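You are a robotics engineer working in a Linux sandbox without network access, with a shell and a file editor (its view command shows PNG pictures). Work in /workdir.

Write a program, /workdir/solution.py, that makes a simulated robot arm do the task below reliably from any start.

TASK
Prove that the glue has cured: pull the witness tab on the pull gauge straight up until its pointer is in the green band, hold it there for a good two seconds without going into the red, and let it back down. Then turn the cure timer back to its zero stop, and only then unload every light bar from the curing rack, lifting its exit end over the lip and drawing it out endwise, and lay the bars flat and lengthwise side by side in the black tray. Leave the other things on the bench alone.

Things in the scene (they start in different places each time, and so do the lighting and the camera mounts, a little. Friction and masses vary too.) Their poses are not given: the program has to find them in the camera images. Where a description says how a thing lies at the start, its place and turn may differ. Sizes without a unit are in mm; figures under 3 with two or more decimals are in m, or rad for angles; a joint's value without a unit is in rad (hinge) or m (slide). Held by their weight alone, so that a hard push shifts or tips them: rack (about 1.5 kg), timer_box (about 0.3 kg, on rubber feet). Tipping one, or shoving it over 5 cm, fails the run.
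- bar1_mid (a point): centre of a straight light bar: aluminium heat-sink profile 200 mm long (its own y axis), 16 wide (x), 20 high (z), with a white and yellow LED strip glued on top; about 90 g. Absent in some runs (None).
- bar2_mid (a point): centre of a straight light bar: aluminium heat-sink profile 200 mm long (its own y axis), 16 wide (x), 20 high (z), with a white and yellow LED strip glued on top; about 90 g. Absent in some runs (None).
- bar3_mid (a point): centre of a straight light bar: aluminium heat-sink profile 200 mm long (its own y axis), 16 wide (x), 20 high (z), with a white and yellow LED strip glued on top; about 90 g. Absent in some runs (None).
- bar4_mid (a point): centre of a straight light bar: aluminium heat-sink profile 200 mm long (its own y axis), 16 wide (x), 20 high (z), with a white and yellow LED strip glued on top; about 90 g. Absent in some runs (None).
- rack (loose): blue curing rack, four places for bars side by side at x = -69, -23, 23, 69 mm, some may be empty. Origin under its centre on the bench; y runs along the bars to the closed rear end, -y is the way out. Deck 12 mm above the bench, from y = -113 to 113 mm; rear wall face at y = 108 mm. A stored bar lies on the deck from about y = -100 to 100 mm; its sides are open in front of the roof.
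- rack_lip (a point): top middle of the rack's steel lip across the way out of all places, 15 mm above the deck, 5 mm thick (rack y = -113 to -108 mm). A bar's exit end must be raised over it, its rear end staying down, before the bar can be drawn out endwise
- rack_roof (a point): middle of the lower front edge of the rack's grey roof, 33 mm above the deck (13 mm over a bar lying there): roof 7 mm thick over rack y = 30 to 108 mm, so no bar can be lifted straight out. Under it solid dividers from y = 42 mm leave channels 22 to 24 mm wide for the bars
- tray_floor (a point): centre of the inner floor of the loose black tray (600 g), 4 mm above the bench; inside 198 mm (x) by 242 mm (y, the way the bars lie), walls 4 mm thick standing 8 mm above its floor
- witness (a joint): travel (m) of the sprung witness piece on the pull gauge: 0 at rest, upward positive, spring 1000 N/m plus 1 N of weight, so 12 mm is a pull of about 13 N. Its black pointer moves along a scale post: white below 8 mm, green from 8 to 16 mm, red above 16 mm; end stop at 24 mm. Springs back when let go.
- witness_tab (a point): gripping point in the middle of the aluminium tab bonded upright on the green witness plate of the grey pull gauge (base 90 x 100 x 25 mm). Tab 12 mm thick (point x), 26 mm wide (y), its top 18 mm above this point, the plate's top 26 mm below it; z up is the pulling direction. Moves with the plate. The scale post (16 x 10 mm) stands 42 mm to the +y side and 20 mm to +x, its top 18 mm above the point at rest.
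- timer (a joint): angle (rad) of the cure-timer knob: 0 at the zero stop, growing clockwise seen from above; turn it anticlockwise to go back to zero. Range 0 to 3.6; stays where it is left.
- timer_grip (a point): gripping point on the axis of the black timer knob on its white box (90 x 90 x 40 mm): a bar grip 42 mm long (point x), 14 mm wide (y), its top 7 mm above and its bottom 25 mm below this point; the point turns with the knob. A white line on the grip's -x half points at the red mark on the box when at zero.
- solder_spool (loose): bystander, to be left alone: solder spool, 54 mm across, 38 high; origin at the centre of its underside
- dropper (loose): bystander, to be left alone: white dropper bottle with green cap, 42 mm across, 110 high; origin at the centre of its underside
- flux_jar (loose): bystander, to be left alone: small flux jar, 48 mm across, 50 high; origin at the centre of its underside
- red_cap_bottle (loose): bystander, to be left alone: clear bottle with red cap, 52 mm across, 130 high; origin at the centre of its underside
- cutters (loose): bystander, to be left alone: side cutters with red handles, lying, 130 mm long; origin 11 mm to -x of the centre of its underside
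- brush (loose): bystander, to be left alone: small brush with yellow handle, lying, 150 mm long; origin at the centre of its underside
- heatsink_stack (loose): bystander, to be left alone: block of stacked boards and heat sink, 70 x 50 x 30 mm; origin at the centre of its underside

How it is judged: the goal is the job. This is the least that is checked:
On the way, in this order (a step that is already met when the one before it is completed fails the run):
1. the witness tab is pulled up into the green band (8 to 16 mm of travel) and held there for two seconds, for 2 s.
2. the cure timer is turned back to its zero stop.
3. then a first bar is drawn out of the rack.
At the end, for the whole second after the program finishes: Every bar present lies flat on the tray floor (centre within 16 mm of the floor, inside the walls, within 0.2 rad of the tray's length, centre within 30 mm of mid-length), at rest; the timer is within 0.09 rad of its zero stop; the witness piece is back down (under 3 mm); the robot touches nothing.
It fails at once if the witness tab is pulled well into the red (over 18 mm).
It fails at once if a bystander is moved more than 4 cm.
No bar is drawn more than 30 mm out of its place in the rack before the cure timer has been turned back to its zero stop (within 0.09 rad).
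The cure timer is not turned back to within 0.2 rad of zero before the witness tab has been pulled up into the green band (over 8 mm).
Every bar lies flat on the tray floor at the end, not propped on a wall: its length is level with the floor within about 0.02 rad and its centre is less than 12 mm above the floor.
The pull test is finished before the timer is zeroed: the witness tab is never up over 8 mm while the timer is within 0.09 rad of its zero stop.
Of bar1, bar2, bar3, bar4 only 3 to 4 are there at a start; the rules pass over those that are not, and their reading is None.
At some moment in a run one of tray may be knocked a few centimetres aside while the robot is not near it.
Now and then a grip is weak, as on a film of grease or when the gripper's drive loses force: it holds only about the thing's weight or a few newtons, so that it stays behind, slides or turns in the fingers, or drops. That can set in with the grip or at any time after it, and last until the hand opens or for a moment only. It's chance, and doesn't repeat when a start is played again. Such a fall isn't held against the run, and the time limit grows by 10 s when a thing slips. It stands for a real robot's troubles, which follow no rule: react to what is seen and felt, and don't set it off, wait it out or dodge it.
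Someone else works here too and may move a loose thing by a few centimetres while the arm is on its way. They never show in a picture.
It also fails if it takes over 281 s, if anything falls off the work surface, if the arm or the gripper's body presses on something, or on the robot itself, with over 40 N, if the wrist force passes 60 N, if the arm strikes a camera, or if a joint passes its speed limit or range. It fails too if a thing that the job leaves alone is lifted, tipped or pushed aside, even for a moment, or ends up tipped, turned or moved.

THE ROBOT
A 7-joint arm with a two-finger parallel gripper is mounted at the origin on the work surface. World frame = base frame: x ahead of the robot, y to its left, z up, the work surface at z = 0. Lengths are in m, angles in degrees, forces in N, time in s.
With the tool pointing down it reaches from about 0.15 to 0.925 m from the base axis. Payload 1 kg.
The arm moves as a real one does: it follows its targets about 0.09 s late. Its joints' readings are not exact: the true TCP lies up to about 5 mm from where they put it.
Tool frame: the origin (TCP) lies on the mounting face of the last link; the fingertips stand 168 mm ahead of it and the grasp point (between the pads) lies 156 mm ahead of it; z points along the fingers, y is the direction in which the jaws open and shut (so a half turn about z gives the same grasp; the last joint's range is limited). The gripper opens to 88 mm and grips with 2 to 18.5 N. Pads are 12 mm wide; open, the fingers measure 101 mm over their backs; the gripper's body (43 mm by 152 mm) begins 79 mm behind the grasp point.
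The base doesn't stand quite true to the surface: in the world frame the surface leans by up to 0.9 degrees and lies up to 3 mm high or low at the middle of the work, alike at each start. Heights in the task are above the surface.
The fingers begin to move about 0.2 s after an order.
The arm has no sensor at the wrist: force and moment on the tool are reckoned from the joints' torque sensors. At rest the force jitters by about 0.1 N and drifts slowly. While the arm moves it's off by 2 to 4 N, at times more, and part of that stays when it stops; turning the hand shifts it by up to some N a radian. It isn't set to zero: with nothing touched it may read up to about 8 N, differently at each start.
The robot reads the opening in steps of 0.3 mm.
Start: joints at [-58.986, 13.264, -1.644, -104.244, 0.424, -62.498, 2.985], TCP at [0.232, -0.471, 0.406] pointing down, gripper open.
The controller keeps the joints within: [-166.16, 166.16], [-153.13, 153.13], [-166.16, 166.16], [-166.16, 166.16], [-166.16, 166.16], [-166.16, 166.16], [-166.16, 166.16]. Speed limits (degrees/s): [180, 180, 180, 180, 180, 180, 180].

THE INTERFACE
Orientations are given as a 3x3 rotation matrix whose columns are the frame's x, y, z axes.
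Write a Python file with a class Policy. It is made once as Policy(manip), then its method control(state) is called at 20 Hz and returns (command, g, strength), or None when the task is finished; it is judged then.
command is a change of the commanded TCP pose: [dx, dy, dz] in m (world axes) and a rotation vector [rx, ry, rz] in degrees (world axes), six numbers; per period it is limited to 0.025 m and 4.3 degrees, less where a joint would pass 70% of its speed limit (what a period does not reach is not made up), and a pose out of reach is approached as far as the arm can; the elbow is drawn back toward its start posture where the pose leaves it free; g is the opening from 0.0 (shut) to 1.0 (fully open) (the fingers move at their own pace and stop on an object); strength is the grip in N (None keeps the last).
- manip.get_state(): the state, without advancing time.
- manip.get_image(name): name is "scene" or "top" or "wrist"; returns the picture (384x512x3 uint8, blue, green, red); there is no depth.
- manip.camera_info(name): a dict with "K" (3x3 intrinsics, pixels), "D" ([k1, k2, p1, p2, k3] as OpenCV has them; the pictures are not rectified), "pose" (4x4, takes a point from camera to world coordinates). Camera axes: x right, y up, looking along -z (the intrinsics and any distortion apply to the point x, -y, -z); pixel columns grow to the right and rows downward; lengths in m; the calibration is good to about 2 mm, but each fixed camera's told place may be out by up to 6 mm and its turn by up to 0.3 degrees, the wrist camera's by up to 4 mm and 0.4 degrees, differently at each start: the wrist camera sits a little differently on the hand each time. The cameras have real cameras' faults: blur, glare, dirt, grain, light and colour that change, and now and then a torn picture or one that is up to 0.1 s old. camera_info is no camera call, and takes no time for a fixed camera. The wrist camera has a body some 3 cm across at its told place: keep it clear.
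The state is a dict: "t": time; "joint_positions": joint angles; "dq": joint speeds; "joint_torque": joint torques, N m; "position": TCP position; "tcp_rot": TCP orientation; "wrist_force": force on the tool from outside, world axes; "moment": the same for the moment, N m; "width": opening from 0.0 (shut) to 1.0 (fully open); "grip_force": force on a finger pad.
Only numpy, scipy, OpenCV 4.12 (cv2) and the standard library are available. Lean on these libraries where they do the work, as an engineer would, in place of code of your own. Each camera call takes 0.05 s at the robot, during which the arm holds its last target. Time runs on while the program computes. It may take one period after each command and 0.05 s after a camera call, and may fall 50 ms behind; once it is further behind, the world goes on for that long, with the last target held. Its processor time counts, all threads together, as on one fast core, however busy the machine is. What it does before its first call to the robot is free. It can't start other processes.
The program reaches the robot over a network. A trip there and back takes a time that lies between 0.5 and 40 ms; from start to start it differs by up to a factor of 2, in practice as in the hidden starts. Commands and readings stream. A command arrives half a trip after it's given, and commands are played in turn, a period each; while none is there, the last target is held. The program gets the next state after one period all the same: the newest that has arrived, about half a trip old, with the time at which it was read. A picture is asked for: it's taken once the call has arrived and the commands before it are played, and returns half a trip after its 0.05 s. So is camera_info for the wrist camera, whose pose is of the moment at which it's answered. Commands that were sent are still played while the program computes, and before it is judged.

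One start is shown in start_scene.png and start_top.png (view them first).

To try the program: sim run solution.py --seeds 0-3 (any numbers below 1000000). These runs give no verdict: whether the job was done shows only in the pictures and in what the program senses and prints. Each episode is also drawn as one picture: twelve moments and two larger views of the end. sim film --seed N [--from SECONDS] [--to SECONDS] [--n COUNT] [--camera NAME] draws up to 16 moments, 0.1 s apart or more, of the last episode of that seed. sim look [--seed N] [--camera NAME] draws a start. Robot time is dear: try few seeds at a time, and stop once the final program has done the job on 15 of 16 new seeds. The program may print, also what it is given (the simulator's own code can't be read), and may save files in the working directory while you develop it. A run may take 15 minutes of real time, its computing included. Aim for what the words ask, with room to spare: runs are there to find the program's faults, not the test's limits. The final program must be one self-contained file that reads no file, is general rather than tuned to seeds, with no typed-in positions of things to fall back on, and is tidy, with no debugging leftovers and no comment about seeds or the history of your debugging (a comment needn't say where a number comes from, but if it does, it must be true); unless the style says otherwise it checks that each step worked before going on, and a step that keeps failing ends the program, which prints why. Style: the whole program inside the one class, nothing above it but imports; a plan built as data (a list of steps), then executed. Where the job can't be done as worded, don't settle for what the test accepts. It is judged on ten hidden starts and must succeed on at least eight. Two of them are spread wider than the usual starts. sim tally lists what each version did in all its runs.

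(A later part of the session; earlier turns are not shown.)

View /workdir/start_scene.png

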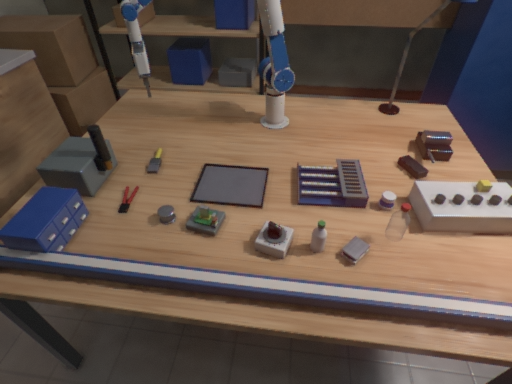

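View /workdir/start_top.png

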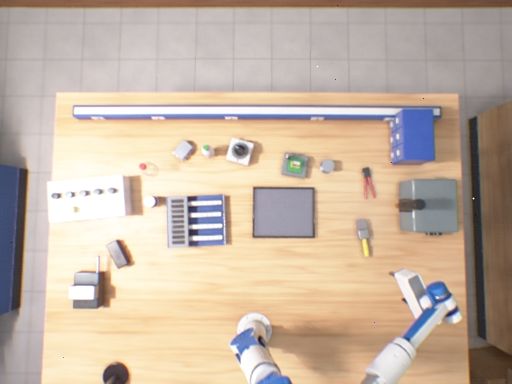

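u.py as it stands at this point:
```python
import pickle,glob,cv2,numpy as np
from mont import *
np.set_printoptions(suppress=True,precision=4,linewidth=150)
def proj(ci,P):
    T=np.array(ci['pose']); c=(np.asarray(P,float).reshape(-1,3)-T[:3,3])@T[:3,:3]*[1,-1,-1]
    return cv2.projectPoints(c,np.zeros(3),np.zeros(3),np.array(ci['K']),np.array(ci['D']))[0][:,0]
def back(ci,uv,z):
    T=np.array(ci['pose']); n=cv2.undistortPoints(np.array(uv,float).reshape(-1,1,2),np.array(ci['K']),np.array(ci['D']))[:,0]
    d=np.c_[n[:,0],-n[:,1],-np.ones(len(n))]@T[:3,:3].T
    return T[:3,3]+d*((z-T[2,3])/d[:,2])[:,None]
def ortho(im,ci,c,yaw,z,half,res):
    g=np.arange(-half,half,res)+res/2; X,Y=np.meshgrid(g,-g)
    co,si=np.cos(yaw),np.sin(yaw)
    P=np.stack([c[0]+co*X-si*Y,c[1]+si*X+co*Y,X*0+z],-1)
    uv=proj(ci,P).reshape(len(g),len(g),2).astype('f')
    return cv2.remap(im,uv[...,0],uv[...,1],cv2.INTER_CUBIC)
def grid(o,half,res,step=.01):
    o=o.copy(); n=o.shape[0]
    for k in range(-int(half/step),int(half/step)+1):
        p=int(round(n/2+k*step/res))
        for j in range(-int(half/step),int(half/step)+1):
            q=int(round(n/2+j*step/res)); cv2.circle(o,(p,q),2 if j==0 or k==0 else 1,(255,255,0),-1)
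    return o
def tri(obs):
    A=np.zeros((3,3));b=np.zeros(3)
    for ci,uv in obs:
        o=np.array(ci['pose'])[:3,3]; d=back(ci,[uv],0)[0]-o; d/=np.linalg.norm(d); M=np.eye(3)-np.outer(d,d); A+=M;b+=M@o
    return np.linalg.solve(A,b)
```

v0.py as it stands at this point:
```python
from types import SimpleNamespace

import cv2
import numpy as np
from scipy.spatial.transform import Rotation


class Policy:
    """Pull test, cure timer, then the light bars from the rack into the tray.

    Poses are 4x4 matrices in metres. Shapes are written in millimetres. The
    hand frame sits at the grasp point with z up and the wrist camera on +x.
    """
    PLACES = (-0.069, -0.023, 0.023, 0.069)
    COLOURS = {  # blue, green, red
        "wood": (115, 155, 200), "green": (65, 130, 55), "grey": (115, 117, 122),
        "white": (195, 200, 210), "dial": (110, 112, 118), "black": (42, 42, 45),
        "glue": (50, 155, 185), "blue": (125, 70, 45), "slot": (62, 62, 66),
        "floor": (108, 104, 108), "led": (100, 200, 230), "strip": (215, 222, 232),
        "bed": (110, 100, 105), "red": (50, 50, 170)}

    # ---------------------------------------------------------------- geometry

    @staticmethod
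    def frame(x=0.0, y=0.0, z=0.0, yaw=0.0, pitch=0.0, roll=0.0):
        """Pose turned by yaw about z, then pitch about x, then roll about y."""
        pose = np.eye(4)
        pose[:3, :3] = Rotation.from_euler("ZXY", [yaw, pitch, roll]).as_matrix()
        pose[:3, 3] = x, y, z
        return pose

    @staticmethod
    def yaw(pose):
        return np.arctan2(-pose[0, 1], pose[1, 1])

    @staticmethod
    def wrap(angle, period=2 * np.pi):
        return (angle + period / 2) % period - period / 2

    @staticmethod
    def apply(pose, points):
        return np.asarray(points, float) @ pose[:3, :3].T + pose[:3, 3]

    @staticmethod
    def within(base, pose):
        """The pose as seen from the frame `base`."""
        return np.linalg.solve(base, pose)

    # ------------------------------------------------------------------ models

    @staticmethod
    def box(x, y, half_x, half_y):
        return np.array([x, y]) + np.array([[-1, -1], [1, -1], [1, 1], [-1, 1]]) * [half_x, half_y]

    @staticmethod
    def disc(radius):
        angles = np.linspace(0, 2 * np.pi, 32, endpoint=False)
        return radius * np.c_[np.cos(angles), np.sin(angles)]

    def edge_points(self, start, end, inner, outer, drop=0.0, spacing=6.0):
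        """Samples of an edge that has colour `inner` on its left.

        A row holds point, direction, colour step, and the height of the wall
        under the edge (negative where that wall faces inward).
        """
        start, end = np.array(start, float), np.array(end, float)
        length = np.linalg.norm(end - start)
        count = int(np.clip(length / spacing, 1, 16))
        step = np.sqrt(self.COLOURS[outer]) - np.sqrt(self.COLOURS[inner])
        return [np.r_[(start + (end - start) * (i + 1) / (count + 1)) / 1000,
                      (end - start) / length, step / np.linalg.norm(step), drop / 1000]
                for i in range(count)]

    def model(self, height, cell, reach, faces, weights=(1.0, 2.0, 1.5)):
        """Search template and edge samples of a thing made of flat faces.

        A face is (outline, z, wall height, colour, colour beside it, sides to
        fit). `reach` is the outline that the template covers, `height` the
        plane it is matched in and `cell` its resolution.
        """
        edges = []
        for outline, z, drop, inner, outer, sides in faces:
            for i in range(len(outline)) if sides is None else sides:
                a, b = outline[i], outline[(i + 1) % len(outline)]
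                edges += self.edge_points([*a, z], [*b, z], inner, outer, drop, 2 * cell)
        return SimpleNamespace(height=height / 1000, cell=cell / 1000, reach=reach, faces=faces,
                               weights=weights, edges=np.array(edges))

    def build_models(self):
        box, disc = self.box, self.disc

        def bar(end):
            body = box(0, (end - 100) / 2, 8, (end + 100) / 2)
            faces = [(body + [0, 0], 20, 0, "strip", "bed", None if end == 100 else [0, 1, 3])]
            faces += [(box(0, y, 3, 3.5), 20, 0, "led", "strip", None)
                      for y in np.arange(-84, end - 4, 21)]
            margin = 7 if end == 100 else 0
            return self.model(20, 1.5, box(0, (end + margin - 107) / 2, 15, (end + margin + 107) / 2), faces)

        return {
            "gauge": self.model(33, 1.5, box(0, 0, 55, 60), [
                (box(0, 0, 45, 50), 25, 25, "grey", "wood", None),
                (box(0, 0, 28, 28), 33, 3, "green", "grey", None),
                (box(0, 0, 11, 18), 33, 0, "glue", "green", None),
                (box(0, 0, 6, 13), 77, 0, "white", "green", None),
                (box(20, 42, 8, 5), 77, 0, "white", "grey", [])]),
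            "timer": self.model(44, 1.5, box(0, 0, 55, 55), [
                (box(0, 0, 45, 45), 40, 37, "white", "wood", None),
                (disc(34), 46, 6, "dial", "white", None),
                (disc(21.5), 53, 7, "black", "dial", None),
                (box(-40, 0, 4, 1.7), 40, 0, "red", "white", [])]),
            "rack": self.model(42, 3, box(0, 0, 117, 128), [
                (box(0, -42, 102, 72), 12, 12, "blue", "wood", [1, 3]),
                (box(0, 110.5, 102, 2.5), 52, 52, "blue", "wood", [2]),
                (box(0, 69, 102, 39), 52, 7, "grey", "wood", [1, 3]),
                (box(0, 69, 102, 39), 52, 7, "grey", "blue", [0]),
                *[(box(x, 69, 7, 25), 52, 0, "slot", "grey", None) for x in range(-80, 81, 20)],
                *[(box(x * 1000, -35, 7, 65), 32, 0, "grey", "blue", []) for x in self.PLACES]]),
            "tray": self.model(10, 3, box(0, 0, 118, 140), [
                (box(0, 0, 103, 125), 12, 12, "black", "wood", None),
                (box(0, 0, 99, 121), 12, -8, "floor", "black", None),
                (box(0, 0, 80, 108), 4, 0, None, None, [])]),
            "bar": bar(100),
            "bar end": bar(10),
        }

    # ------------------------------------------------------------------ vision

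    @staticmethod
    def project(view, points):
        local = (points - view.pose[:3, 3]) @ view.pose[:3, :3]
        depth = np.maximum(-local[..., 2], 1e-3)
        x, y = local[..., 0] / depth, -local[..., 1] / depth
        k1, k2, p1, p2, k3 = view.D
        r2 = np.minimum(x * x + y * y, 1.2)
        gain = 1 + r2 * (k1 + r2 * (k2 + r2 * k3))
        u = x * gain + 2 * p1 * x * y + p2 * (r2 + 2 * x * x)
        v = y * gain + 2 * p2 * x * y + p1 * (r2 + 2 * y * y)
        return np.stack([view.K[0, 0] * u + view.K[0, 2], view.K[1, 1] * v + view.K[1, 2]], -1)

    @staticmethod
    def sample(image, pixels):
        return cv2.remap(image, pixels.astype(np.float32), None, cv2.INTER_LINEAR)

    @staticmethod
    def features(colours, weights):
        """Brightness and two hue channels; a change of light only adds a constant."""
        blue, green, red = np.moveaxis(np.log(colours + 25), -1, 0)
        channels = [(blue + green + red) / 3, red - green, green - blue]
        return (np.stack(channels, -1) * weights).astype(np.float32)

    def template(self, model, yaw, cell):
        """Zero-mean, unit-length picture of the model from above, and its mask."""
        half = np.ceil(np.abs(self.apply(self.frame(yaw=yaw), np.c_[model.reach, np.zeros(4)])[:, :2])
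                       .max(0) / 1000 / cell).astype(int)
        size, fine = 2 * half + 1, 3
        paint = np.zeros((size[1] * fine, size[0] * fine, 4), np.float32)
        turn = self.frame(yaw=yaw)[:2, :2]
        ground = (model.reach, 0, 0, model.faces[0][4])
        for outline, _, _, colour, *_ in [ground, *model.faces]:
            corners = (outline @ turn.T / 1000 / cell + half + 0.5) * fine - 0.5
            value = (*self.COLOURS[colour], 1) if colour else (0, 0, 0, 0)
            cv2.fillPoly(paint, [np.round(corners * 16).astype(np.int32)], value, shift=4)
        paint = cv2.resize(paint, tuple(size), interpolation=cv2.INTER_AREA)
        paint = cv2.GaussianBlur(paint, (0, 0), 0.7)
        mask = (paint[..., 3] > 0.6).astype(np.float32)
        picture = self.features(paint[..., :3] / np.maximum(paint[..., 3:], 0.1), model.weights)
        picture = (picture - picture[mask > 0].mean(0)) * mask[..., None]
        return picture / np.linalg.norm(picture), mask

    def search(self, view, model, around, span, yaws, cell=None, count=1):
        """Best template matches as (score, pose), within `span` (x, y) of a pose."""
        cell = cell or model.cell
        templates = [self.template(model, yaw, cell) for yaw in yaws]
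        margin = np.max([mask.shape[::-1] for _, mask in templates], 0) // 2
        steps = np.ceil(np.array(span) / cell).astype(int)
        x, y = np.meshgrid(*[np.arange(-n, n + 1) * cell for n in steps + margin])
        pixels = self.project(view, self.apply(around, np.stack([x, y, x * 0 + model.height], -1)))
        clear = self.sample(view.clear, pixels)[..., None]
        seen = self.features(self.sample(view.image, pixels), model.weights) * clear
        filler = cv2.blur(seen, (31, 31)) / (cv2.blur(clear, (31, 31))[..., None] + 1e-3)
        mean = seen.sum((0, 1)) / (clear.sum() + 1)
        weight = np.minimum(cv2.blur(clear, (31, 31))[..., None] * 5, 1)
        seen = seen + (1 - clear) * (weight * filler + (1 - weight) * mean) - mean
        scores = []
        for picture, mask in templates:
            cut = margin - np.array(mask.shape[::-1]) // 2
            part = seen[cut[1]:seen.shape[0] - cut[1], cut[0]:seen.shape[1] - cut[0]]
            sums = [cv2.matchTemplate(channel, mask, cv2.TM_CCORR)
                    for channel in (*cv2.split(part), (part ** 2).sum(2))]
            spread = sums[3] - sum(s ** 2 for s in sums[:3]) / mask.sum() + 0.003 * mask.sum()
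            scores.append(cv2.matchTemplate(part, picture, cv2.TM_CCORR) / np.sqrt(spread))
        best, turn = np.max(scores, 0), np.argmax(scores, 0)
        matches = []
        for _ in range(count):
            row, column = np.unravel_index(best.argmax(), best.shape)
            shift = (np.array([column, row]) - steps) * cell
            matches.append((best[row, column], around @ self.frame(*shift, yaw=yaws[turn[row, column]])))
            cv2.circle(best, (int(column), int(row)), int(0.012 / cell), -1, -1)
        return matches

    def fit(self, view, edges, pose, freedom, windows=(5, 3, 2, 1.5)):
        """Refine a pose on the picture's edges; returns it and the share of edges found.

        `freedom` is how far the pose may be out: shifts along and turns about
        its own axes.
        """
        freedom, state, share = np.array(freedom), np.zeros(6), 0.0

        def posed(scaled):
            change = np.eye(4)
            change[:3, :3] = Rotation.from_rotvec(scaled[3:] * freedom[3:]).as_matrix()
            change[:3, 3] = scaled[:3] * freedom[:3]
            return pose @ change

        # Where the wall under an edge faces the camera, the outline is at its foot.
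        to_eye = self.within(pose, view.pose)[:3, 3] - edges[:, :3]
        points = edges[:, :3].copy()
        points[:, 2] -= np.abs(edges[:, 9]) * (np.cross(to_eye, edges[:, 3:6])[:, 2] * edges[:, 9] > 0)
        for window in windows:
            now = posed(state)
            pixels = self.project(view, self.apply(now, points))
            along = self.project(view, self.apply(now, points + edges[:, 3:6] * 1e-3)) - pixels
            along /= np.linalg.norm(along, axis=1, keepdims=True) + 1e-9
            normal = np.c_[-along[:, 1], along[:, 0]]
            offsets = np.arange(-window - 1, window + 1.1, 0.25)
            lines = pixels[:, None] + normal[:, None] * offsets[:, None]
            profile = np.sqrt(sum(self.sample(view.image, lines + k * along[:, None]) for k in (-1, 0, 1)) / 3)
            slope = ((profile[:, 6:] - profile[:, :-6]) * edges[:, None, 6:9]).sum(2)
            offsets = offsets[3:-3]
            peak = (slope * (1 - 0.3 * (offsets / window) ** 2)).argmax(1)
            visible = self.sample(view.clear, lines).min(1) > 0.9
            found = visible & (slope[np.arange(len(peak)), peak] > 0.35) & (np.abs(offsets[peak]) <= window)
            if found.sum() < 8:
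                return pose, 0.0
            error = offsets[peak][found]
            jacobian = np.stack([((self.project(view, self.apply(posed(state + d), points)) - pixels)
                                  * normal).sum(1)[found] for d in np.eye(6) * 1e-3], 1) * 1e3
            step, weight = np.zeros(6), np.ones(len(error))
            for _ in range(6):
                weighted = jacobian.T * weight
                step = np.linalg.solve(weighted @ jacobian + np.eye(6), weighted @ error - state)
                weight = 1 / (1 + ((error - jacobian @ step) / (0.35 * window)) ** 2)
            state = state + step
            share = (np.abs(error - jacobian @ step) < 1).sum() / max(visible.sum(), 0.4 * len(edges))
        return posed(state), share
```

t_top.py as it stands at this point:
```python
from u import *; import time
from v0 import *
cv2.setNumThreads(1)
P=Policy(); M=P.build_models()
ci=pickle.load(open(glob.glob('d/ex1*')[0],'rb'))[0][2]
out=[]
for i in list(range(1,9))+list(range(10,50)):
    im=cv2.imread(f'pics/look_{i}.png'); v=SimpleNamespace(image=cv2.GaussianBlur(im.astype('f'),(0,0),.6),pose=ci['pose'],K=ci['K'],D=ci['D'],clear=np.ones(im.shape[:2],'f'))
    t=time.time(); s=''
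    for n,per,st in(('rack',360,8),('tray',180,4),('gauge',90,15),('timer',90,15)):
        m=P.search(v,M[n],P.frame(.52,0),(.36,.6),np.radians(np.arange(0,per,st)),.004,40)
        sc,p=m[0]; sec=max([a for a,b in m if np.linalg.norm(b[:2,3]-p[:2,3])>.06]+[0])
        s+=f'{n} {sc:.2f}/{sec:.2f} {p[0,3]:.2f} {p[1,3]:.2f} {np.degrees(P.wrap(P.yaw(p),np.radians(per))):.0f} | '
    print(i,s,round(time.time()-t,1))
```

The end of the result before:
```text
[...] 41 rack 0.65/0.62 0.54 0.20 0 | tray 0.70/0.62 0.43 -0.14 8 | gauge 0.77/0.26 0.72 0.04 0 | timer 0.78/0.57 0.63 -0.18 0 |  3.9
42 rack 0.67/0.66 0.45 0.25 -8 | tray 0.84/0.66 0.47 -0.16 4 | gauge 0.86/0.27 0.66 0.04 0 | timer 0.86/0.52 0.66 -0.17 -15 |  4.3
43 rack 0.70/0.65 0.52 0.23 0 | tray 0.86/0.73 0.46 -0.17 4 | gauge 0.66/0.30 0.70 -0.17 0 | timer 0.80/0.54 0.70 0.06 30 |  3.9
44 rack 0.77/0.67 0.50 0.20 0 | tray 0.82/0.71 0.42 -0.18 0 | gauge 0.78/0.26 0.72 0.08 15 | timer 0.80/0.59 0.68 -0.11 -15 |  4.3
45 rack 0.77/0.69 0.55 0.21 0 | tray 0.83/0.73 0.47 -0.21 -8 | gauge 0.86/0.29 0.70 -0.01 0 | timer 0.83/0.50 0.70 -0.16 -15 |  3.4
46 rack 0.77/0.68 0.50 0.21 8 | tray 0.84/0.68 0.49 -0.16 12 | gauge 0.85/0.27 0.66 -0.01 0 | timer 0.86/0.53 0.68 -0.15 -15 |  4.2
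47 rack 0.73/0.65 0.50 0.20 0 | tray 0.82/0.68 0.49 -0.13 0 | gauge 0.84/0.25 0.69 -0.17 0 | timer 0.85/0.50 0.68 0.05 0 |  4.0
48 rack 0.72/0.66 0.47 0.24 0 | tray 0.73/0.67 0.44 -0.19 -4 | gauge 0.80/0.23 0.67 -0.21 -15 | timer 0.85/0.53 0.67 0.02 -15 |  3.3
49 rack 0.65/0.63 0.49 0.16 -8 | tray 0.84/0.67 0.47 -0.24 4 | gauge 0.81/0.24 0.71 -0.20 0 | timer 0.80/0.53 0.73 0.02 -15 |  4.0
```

```bash
cd /workdir; python3 - <<'E'
s=open('vision.txt').read()
s=s.replace('self.model(42, 3, box(0, 0, 117, 128)','self.model(42, 3, box(0, 0, 103, 114)').replace('32, 0, "grey", "blue", [])','32, 0, "white", "blue", [])')
s=s.replace('box(0, 0, 118, 140)','box(0, 0, 114, 136)').replace('(box(0, 0, 80, 108), 4, 0, None, None, [])])','(box(0, 0, 87, 109), 4, 0, None, None, [])], (1.0, 0.5, 0.3))')
open('vision.txt','w').write(s)
E
cat head.txt consts0.txt vision.txt > v0.py; sed -i "s/(('rack',360,8),('tray',180,4),('gauge',90,15),('timer',90,15))/(('rack',360,5),('tray',180,3))/" t_top.py; python3 t_top.py
```

```text
1 rack 0.72/0.67 0.49 0.11 175 | tray 0.74/0.42 0.43 -0.12 3 |  4.4
2 rack 0.60/0.59 0.50 0.26 10 | tray 0.70/0.56 0.42 -0.23 -12 |  4.9
3 rack 0.68/0.66 0.53 0.08 170 | tray 0.72/0.56 0.43 -0.21 -3 |  4.5
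4 rack 0.54/0.47 0.46 0.13 -180 | tray 0.78/0.56 0.46 -0.20 0 |  4.5
5 rack 0.69/0.68 0.50 0.06 170 | tray 0.67/0.45 0.42 -0.21 -9 |  4.0
6 rack 0.69/0.66 0.57 0.28 -5 | tray 0.76/0.48 0.51 -0.22 -3 |  4.9
7 rack 0.70/0.68 0.49 0.08 175 | tray 0.80/0.48 0.44 -0.13 -6 |  4.7
8 rack 0.74/0.73 0.55 0.12 175 | tray 0.78/0.45 0.41 -0.22 6 |  4.9
10 rack 0.69/0.66 0.46 0.15 -175 | tray 0.73/0.60 0.46 -0.22 -3 |  4.2
11 rack 0.70/0.69 0.52 0.15 -175 | tray 0.74/0.45 0.45 -0.13 9 |  4.6
12 rack 0.69/0.68 0.52 0.22 -10 | tray 0.72/0.54 0.51 -0.21 -6 |  4.7
13 rack 0.60/0.58 0.47 0.23 -10 | tray 0.58/0.42 0.44 -0.20 0 |  4.4
14 rack 0.77/0.77 0.44 0.26 -5 | tray 0.77/0.49 0.43 -0.18 -18 |  4.1
15 rack 0.67/0.55 0.50 0.17 175 | tray 0.76/0.41 0.42 -0.16 -12 |  4.7
16 rack 0.77/0.75 0.53 0.22 5 | tray 0.75/0.56 0.45 -0.20 -9 |  4.0
17 rack 0.76/0.73 0.47 0.09 170 | tray 0.76/0.51 0.45 -0.16 12 |  3.8
18 rack 0.73/0.71 0.43 0.15 175 | tray 0.73/0.56 0.42 -0.22 6 |  3.8
19 rack 0.67/0.67 0.52 0.18 -5 | tray 0.80/0.53 0.50 -0.19 -3 |  3.7
20 rack 0.73/0.69 0.54 0.21 -10 | tray 0.67/0.42 0.48 -0.22 0 |  4.2
21 rack 0.76/0.76 0.52 0.11 175 | tray 0.79/0.51 0.44 -0.16 0 |  5.1
22 rack 0.74/0.74 0.48 0.13 -180 | tray 0.68/0.46 0.52 -0.20 0 |  4.8
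23 rack 0.77/0.74 0.54 0.26 -5 | tray 0.78/0.50 0.48 -0.14 0 |  4.7
24 rack 0.63/0.61 0.43 0.14 -175 | tray 0.76/0.42 0.47 -0.23 -9 |  4.9
25 rack 0.71/0.68 0.54 0.12 170 | tray 0.69/0.47 0.47 -0.15 0 |  4.0
26 rack 0.66/0.60 0.50 0.12 175 | tray 0.76/0.57 0.52 -0.15 6 |  3.8
27 rack 0.60/0.57 0.54 0.10 175 | tray 0.70/0.54 0.46 -0.24 -3 |  3.7
28 rack 0.70/0.69 0.53 0.15 -175 | tray 0.65/0.47 0.46 -0.13 -6 |  3.9
29 rack 0.73/0.70 0.54 0.10 175 | tray 0.71/0.41 0.51 -0.16 -9 |  4.0
30 rack 0.65/0.64 0.54 0.13 170 | tray 0.79/0.49 0.46 -0.21 12 |  3.9
31 rack 0.67/0.63 0.48 0.15 175 | tray 0.79/0.54 0.45 -0.20 -3 |  4.2
32 rack 0.81/0.79 0.44 0.19 5 | tray 0.83/0.43 0.41 -0.17 0 |  5.3
33 rack 0.67/0.66 0.50 0.09 175 | tray 0.73/0.48 0.41 -0.13 0 |  5.6
34 rack 0.67/0.65 0.45 0.07 -180 | tray 0.77/0.42 0.48 -0.15 6 |  4.1
35 rack 0.76/0.75 0.46 0.16 -5 | tray 0.78/0.46 0.44 -0.19 6 |  4.6
36 rack 0.63/0.61 0.52 0.13 -180 | tray 0.74/0.59 0.49 -0.20 0 |  4.3
37 rack 0.79/0.75 0.45 0.16 5 | tray 0.78/0.44 0.52 -0.22 3 |  5.0
38 rack 0.71/0.71 0.48 0.21 -5 | tray 0.73/0.48 0.44 -0.21 -12 |  5.0
39 rack 0.53/0.49 0.47 0.14 -175 | tray 0.79/0.44 0.42 -0.18 0 |  5.1
40 rack 0.66/0.66 0.50 0.18 0 | tray 0.77/0.62 0.48 -0.22 -6 |  4.5
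41 rack 0.67/0.55 0.54 0.11 -180 | tray 0.54/0.40 0.43 -0.14 9 |  4.3
42 rack 0.70/0.64 0.44 0.17 175 | tray 0.78/0.47 0.47 -0.16 6 |  4.9
43 rack 0.73/0.71 0.53 0.14 -175 | tray 0.74/0.48 0.46 -0.17 3 |  5.1
44 rack 0.66/0.65 0.50 0.11 -180 | tray 0.76/0.57 0.42 -0.18 0 |  5.3
45 rack 0.75/0.74 0.55 0.21 5 | tray 0.80/0.52 0.47 -0.21 -6 |  5.3
46 rack 0.67/0.65 0.52 0.12 -170 | tray 0.76/0.49 0.49 -0.16 12 |  5.4
47 rack 0.68/0.66 0.49 0.20 5 | tray 0.77/0.53 0.49 -0.13 0 |  5.4
48 rack 0.70/0.67 0.47 0.25 -5 | tray 0.68/0.48 0.44 -0.19 -6 |  5.9
49 rack 0.65/0.61 0.48 0.07 175 | tray 0.77/0.51 0.47 -0.24 3 |  6.0
```

```bash
cd /workdir; cat > t_top2.py <<'E'
from u import *; import time
from v0 import *
from multiprocessing import Pool
cv2.setNumThreads(1)
P=Policy(); M=P.build_models()
ci=pickle.load(open(glob.glob('d/ex1*')[0],'rb'))[0][2]
def f(a):
  b,w,col=a; m=M['rack']; m.reach=P.box(0,0,102+b,113+b); m.weights=w; m.faces=[(x[:3]+(col,)+x[4:]) if x[1]==32 else x for x in m.faces]; o=[]
  for i in list(range(1,9))+list(range(10,50)):
    im=cv2.imread(f'pics/look_{i}.png'); v=SimpleNamespace(image=cv2.GaussianBlur(im.astype('f'),(0,0),.6),pose=ci['pose'],K=ci['K'],D=ci['D'],clear=np.ones(im.shape[:2],'f'))
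    a1=P.search(v,m,P.frame(.5,.2),(.12,.12),np.radians(np.arange(-15,16,5)),.004)[0][0]
    a2=P.search(v,m,P.frame(.52,0),(.36,.6),np.radians(np.r_[np.arange(165,196,5),90,-90]),.004)[0][0]
    o.append((a1,a1-a2))
  o=np.array(o); return a,o.min(0),o.mean(0)
with Pool(4) as p:
  for r in p.imap(f,[(b,w,c) for b in (6,14) for w in ((1,2,1.5),(1,1,1),(.5,2,1.5),(1,.3,.3)) for c in ('white','grey')]): print(r)
E
python3 t_top2.py
```

```text
((6, (1, 2, 1.5), 'white'), array([ 0.5607, -0.0581], dtype=float32), array([0.7567, 0.0467], dtype=float32))
((6, (1, 2, 1.5), 'grey'), array([ 0.5099, -0.1162], dtype=float32), array([ 0.6891, -0.0215], dtype=float32))
((6, (1, 1, 1), 'white'), array([ 0.6082, -0.057 ], dtype=float32), array([0.7502, 0.101 ], dtype=float32))
((6, (1, 1, 1), 'grey'), array([ 0.4928, -0.096 ], dtype=float32), array([0.6482, 0.0113], dtype=float32))
((6, (0.5, 2, 1.5), 'white'), array([ 0.5356, -0.0527], dtype=float32), array([0.7719, 0.0095], dtype=float32))
((6, (0.5, 2, 1.5), 'grey'), array([ 0.5249, -0.0937], dtype=float32), array([ 0.7463, -0.0258], dtype=float32))
((6, (1, 0.3, 0.3), 'white'), array([ 0.5696, -0.02  ], dtype=float32), array([0.745 , 0.1924], dtype=float32))
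((6, (1, 0.3, 0.3), 'grey'), array([ 0.401 , -0.0213], dtype=float32), array([0.6201, 0.1157], dtype=float32))
((14, (1, 2, 1.5), 'white'), array([ 0.6053, -0.0034], dtype=float32), array([0.7976, 0.1037], dtype=float32))
((14, (1, 2, 1.5), 'grey'), array([ 0.5661, -0.0085], dtype=float32), array([0.7488, 0.0655], dtype=float32))
((14, (1, 1, 1), 'white'), array([ 0.6338, -0.0326], dtype=float32), array([0.7717, 0.1345], dtype=float32))
((14, (1, 1, 1), 'grey'), array([ 0.544 , -0.0246], dtype=float32), array([0.6892, 0.081 ], dtype=float32))
((14, (0.5, 2, 1.5), 'white'), array([0.6111, 0.0331], dtype=float32), array([0.8256, 0.0852], dtype=float32))
((14, (0.5, 2, 1.5), 'grey'), array([0.6043, 0.0138], dtype=float32), array([0.8088, 0.0655], dtype=float32))
((14, (1, 0.3, 0.3), 'white'), array([ 0.594 , -0.0006], dtype=float32), array([0.7389, 0.197 ], dtype=float32))
((14, (1, 0.3, 0.3), 'grey'), array([ 0.4443, -0.0406], dtype=float32), array([0.611 , 0.1052], dtype=float32))
```

```bash
cd /workdir; python3 - <<'E'
s=open('vision.txt').read()
s=s.replace('self.model(42, 3, box(0, 0, 103, 114)','self.model(42, 3, box(0, 0, 116, 127)').replace('for x in self.PLACES]]),','for x in self.PLACES]],\n                (0.5, 2.0, 1.5)),')
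open('vision.txt','w').write(s)
E
cat > motion.txt <<'E'

    # ------------------------------------------------------------------ motion

    def hand(self):
        """The hand frame as the joints give it."""
        pose = np.eye(4)
        pose[:3, :3] = np.array(self.state["tcp_rot"]) * [1, -1, -1]
        pose[:3, 3] = self.state["position"] - pose[:3, 2] * self.GRASP_DEPTH
        return pose

    def gap(self):
        return self.state["width"] * self.FULL_OPENING

    def twist(self, pose):
        """Turn of the hand against the arm, which the last joint has to supply."""
        return self.wrap(self.yaw(pose) - np.arctan2(pose[1, 3], pose[0, 3]))

    def command(self, pose):
        """Spend one period commanding the hand to `pose`."""
        tcp = [self.apply(p, [0, 0, self.GRASP_DEPTH]) for p in (self.target, pose)]
        turn = Rotation.from_matrix(pose[:3, :3] @ self.target[:3, :3].T).as_rotvec(degrees=True)
        self.target = pose
        yield np.r_[tcp[1] - tcp[0], turn], self.opening / self.FULL_OPENING, self.strength

    def wait(self, seconds):
        for _ in range(round(seconds / self.PERIOD)):
            yield from self.command(self.target)

    def move(self, goal, speed=0.3, turn_speed=1.25, stop=None, settle=0.0):
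        """Move the grasp point in a straight line; False if `stop` ended the move early."""
        ends = []
        for pose in (self.target, goal):
            _, pitch, roll = Rotation.from_matrix(pose[:3, :3]).as_euler("ZXY")
            ends.append(np.r_[pose[:3, 3], np.arctan2(pose[1, 3], pose[0, 3]) + self.twist(pose), pitch, roll])
        change = ends[1] - ends[0]
        distance, angle = np.linalg.norm(change[:3]), np.linalg.norm(change[3:])
        cruise = max(distance / speed, angle / turn_speed, self.PERIOD)
        ramp = np.clip(max(distance / 0.8, angle / 4.0) / cruise, 0.1, 0.4)
        rate = np.convolve(np.ones(int(np.ceil(cruise / self.PERIOD))), np.ones(int(np.ceil(ramp / self.PERIOD))))
        for share in np.cumsum(rate) / rate.sum():
            if stop and stop():
                return False
            yield from self.command(self.frame(*(ends[0] + share * change)))
        yield from self.wait(settle)
        return True

    def travel(self, goal):
        """Take the empty hand to `goal`, crossing the bench above everything on it."""
        here = self.target
        if np.linalg.norm(goal[:2, 3] - here[:2, 3]) > 0.1 or abs(self.twist(goal) - self.twist(here)) > 0.5:
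            lift = [self.frame(z=max(self.TRAVEL_HEIGHT - pose[2, 3], 0)) @ pose for pose in (here, goal)]
            for waypoint in lift:
                if not np.allclose(waypoint, self.target) and not np.allclose(waypoint, goal):
                    yield from self.move(waypoint)
        yield from self.move(goal, settle=0.35)

    def jaws(self, opening):
        """Set the opening and wait until the fingers have stopped."""
        self.opening = opening
        yield from self.wait(0.35)
        for _ in range(30):
            before = self.gap()
            yield from self.wait(0.1)
            if abs(self.gap() - before) < 0.0004:
                return

    def felt(self, seconds=0.2):
        """Mean force on the hand while it holds still."""
        readings = []
        for _ in range(round(seconds / self.PERIOD)):
            yield from self.command(self.target)
            readings.append(self.state["wrist_force"])
        return np.mean(readings, 0)
E
cat > ex3_tail.txt <<'E'
    PERIOD=.05; GRASP_DEPTH=.156; FULL_OPENING=.088; TRAVEL_HEIGHT=.16
    def __init__(s,m):
        s.m=m; s.M=s.build_models(); s.state=m.get_state(); s.target=s.hand(); s.opening=.088; s.strength=18.5; s.g=s.run(); s.rec=[]
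    def control(s,st):
        s.state=st; return next(s.g,None)
    def snap(s,n,tag):
        im=s.m.get_image(n); ci=s.m.camera_info(n); s.rec.append((tag,im,ci,s.m.get_state()))
        cl=np.ones(im.shape[:2],'f')
        if n=='wrist': cl[228:]=0
        return SimpleNamespace(image=cv2.GaussianBlur(im.astype('f'),(0,0),.6),pose=ci['pose'],K=ci['K'],D=ci['D'],clear=cl)
    def touch(s,p,tag):
        yield from s.jaws(0)
        yield from s.move(s.frame(z=.012+.012)@p,settle=.3)
        f0=yield from s.felt(); L=[]
        def stop():
            L.append((s.target[2,3]-.012-p[2,3],s.hand()[2,3]-.012-p[2,3],s.state['wrist_force'][2]-f0[2])); return L[-1][2]>8
        yield from s.move(s.frame(z=.012-.010)@p,speed=.008,stop=stop)
        for i in range(6): yield from s.wait(.05); stop()
        print(tag,'target z',p[2,3],(np.array(L)*[1e3,1e3,1])[-18::2].round(1).tolist())
        s.rec.append((tag,p,L,s.state))
        s.opening=.088
        yield from s.move(s.frame(z=.1)@p)
    def run(s):
        import pickle,time
        s.snap('wrist','start'); v=s.snap('top','top'); G={}
        for n,per,st in(('rack',360,7.5),('tray',180,4),('gauge',90,15),('timer',90,15)):
            sc,p=s.search(v,s.M[n],s.frame(.52,0),(.36,.6),np.radians(np.arange(-per/2,per/2,st)),.005 if n=='rack' else .004)[0]; G[n]=p
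        yield from s.wait(.1); print('t',s.state['t'])
        for n,yw,h in (('gauge',0,.14),('timer',0,.14),('rack',-np.pi/2,.15),('tray',-np.pi/2,.14)):
            yield from s.travel(G[n]@s.frame(z=h,yaw=yw)@s.frame(-.072)); v=s.snap('wrist',n)
            sc,p=s.search(v,s.M[n],G[n],(.03,.03),np.radians(np.arange(-12,13,3)))[0]
            p,sh=s.fit(v,s.M[n].edges,p,[.01,.01,.004,0,0,.1]); print(n,round(sc,2),round(sh,2),(p[:3,3]*1e3).round(1),(G[n][:3,3]*1e3).round(1)); G[n]=p
            if n=='timer':
                for a in (-1.5,0,1.5):
                    yield from s.travel(p@s.frame(z=.115,yaw=a)); s.snap('wrist','timer2')
            if n=='rack':
                yield from s.travel(p@s.frame(.023,0,.08,yaw=yw)); s.snap('wrist','rack2')
                yield from s.touch(p@s.frame(0,.06,.052,yaw=yw),'troof')
            if n=='tray': yield from s.touch(p@s.frame(0,0,.004,yaw=yw),'tfloor')
        tag=int(time.time()*100)%10**7; print(tag)
        pickle.dump((s.rec,G),open(f'/workdir/d/ex3_{tag}.pkl','wb'))
E
cat head.txt consts0.txt vision.txt motion.txt ex3_tail.txt > ex3.py; time sim run ex3.py --seeds 9,11,13,18,24,45
```

```text
seed 9: ran (35.27 s, 0.84 s of it while the program computed)
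  peaks (forces smoothed over 0.04 s; joint_speed as a share of its limit): {'wrist_N': 16.2, 'joint_speed': 0.46}; upsets: ['tray was moved 22 mm at 2.5 s']
  printed:
    t 1.0
    gauge 0.89 0.82 [685.1  47.2   1.6] [688.  52.   0.]
    timer 0.86 0.88 [ 6.643e+02 -1.368e+02 -5.000e-01] [ 668. -128.    0.]
    rack 0.64 1.0 [521.3 236.9   4.5] [525. 240.   0.]
    troof target z 0.05654916100445487 [[1.0, 2.0, 1.8], [0.2, 1.2, 1.8], [-0.6, 0.4, 1.6], [-1.4, -0.4, 1.4], [-2.2, -1.0, 4.9], [-3.0, -1.0, 8.0], [-3.4, -1.1, 11.6], [-3.4, -1.1, 13.4], [-3.4, -1.1, 15.2]]
    tray 0.64 0.68 [ 432.7 -138.7    1.7] [ 456. -120.    0.]
    tfloor target z 0.005728185867457374 [[1.8, 2.8, -0.7], [1.0, 2.0, -0.4], [0.2, 1.2, -0.4], [-0.6, 0.4, -0.0], [-1.4, -0.4, 0.0], [-2.2, -0.9, 6.3], [-2.6, -1.0, 10.7], [-2.6, -1.0, 12.6], [-2.6, -1.0, 13.9]]
    2223732
seed 11: ran (34.2 s, 0.78 s of it while the program computed)
  peaks (forces smoothed over 0.04 s; joint_speed as a share of its limit): {'wrist_N': 16.74, 'joint_speed': 0.44}
  printed:
    t 0.9833
    gauge 0.87 0.84 [ 676.  -119.4   -1.8] [ 672. -116.    0.]
    timer 0.83 0.94 [712.8  39.9  -2.1] [704.  44.   0.]
    rack 0.67 0.95 [475.5 256.4   2.8] [465. 255.   0.]
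    troof target z 0.05475086694778593 [[3.2, 4.2, 1.1], [2.4, 3.4, 0.8], [1.6, 2.6, 0.8], [0.8, 1.8, 0.7], [0.0, 1.1, 2.7], [-0.8, 1.0, 6.9], [-1.2, 0.9, 11.4], [-1.2, 0.9, 14.2], [-1.2, 0.8, 16.8]]
    tray 0.65 0.67 [ 4.484e+02 -1.792e+02 -2.000e-01] [ 436. -184.    0.]
    tfloor target z 0.0038317805538276998 [[3.2, 4.2, 1.4], [2.4, 3.4, 1.0], [1.6, 2.6, 0.9], [0.8, 1.8, 1.3], [0.0, 1.0, 1.3], [-0.8, 0.7, 8.0], [-1.2, 0.7, 13.0], [-1.2, 0.6, 15.0], [-1.2, 0.6, 16.6]]
    2223540
seed 13: ran (33.83 s, 1.12 s of it while the program computed)
  peaks (forces smoothed over 0.04 s; joint_speed as a share of its limit): {'wrist_N': 18.15, 'joint_speed': 0.43}; upsets: ['tray was moved 32 mm at 2.3 s']
  printed:
    t 1.3417
    gauge 0.88 0.78 [ 7.021e+02 -1.350e+02  4.000e-01] [ 704. -128.    0.]
    timer 0.86 0.94 [672.8  82.6   1.8] [676.  88.   0.]
    rack 0.62 0.99 [495.  263.8   5.5] [495. 270.   0.]
    troof target z 0.057513201697502646 [[0.2, 1.3, -0.8], [-0.6, 0.5, -0.8], [-1.4, -0.3, -0.5], [-2.2, -1.1, -0.0], [-3.0, -1.7, 3.1], [-3.8, -1.8, 6.9], [-4.2, -1.8, 10.4], [-4.2, -1.9, 12.6], [-4.2, -1.9, 14.6]]
    tray 0.6 1.0 [ 397.1 -175.2   -6.4] [ 416. -144.    0.]
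    tfloor target z -0.002404320598842589 [[9.8, 11.7, -0.0], [9.1, 10.9, 0.7], [8.3, 9.8, 0.3], [7.5, 8.8, 0.5], [6.7, 7.9, 0.5], [5.9, 7.1, 4.4], [5.5, 7.0, 10.6], [5.5, 7.0, 14.1], [5.5, 6.9, 16.7]]
    2223399
seed 18: ran (34.53 s, 1.12 s of it while the program computed)
  peaks (forces smoothed over 0.04 s; joint_speed as a share of its limit): {'wrist_N': 15.78, 'joint_speed': 0.45}; upsets: ['tray was moved 35 mm at 2.5 s', 'tray knocked at 22.4 s']
  printed:
    t 1.3417
    gauge 0.84 0.74 [ 669.  -226.4    2.5] [ 672. -220.    0.]
    timer 0.83 0.92 [645.2 -10.2   2.2] [644.  -8.   0.]
    rack 0.66 0.91 [512.7 232.3   6.2] [510. 235.   0.]
    troof target z 0.05821973238224121 [[-1.0, 0.1, 0.7], [-1.8, -0.7, 0.1], [-2.6, -1.5, 0.2], [-3.4, -2.3, 0.3], [-4.2, -2.7, 3.6], [-5.0, -2.7, 7.8], [-5.4, -2.8, 10.7], [-5.4, -2.8, 12.3], [-5.4, -2.8, 13.5]]
    tray 0.21 0.43 [ 483.2 -186.7    0.9] [ 460. -200.    0.]
    tfloor target z 0.004864940130468021 [[2.2, 3.3, 2.2], [1.4, 2.5, 1.7], [0.6, 1.7, 1.8], [-0.2, 0.9, 1.6], [-1.0, 0.1, 1.9], [-1.8, -0.4, 7.3], [-2.2, -0.5, 11.5], [-2.2, -0.5, 12.7], [-2.2, -0.5, 14.0]]
    2223754
seed 24: ran (34.12 s, 0.85 s of it while the program computed)
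  peaks (forces smoothed over 0.04 s; joint_speed as a share of its limit): {'wrist_N': 14.31, 'joint_speed': 0.48}; upsets: ['tray was moved 35 mm at 2.2 s']
  printed:
    t 1.0583
    gauge 0.85 0.72 [699.3  64.1   1. ] [688.  72.   0.]
    timer 0.8 0.94 [ 708.4 -134.5   -2.8] [ 696. -128.    0.]
    rack 0.52 0.68 [502.9 202.8   2.1] [485. 235.   0.]
    troof target z 0.05413869217046803 [[3.6, 4.6, 0.9], [2.8, 3.8, 0.9], [2.0, 3.0, 0.7], [1.2, 2.2, 0.8], [0.4, 1.4, 1.4], [-0.4, 1.3, 5.9], [-0.8, 1.2, 10.2], [-0.8, 1.2, 11.8], [-0.8, 1.1, 13.5]]
    tray 0.6 1.0 [ 496.6 -146.9  -10.4] [ 512. -120.    0.]
    tfloor target z -0.006418653113280619 [[12.0, 11.9, -0.1], [11.4, 12.0, -0.2], [10.6, 11.9, 0.0], [9.8, 11.9, -0.0], [9.1, 11.3, 0.4], [8.3, 11.1, 8.9], [8.3, 11.0, 11.5], [8.3, 11.0, 12.9], [8.3, 11.0, 13.7]]
    2230648
seed 45: ran (33.87 s, 0.88 s of it while the program computed)
  peaks (forces smoothed over 0.04 s; joint_speed as a share of its limit): {'wrist_N': 17.51, 'joint_speed': 0.44}
  printed:
    t 1.0917
    gauge 0.84 0.74 [ 682.  -147.4   -1.8] [ 688. -148.    0.]
    timer 0.8 0.92 [672.6  69.   -1.7] [676.  64.   0.]
    rack 0.64 0.96 [489.1 216.    2.3] [485. 210.   0.]
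    troof target z 0.05427372047842719 [[3.4, 4.5, 1.4], [2.6, 3.7, 1.6], [1.8, 2.9, 1.8], [1.0, 2.1, 2.1], [0.2, 1.3, 3.2], [-0.6, 1.2, 8.0], [-1.0, 1.1, 12.4], [-1.0, 1.1, 15.3], [-1.0, 1.1, 17.5]]
    tray 0.62 0.6 [ 484.6 -108.9    0.7] [ 484. -116.    0.]
    tfloor target z 0.004714339175056303 [[2.8, 3.8, 2.2], [2.0, 3.1, 1.7], [1.2, 2.3, 1.9], [0.4, 1.5, 2.1], [-0.4, 0.7, 1.7], [-1.2, 0.2, 7.5], [-1.6, 0.1, 11.7], [-1.6, 0.1, 13.1], [-1.6, 0.1, 14.7]]
    2230584
seed 9 drawn, picture: /workdir/pics/film_8_9.png
seed 11 drawn, picture: /workdir/pics/film_8_11.png
seed 13 drawn, picture: /workdir/pics/film_8_13.png
seed 18 drawn, picture: /workdir/pics/film_8_18.png
seed 24 drawn, picture: /workdir/pics/film_8_24.png
seed 45 drawn, picture: /workdir/pics/film_8_45.png
6 run

real	2m32.565s
user	0m0.067s
sys	0m0.021s
```

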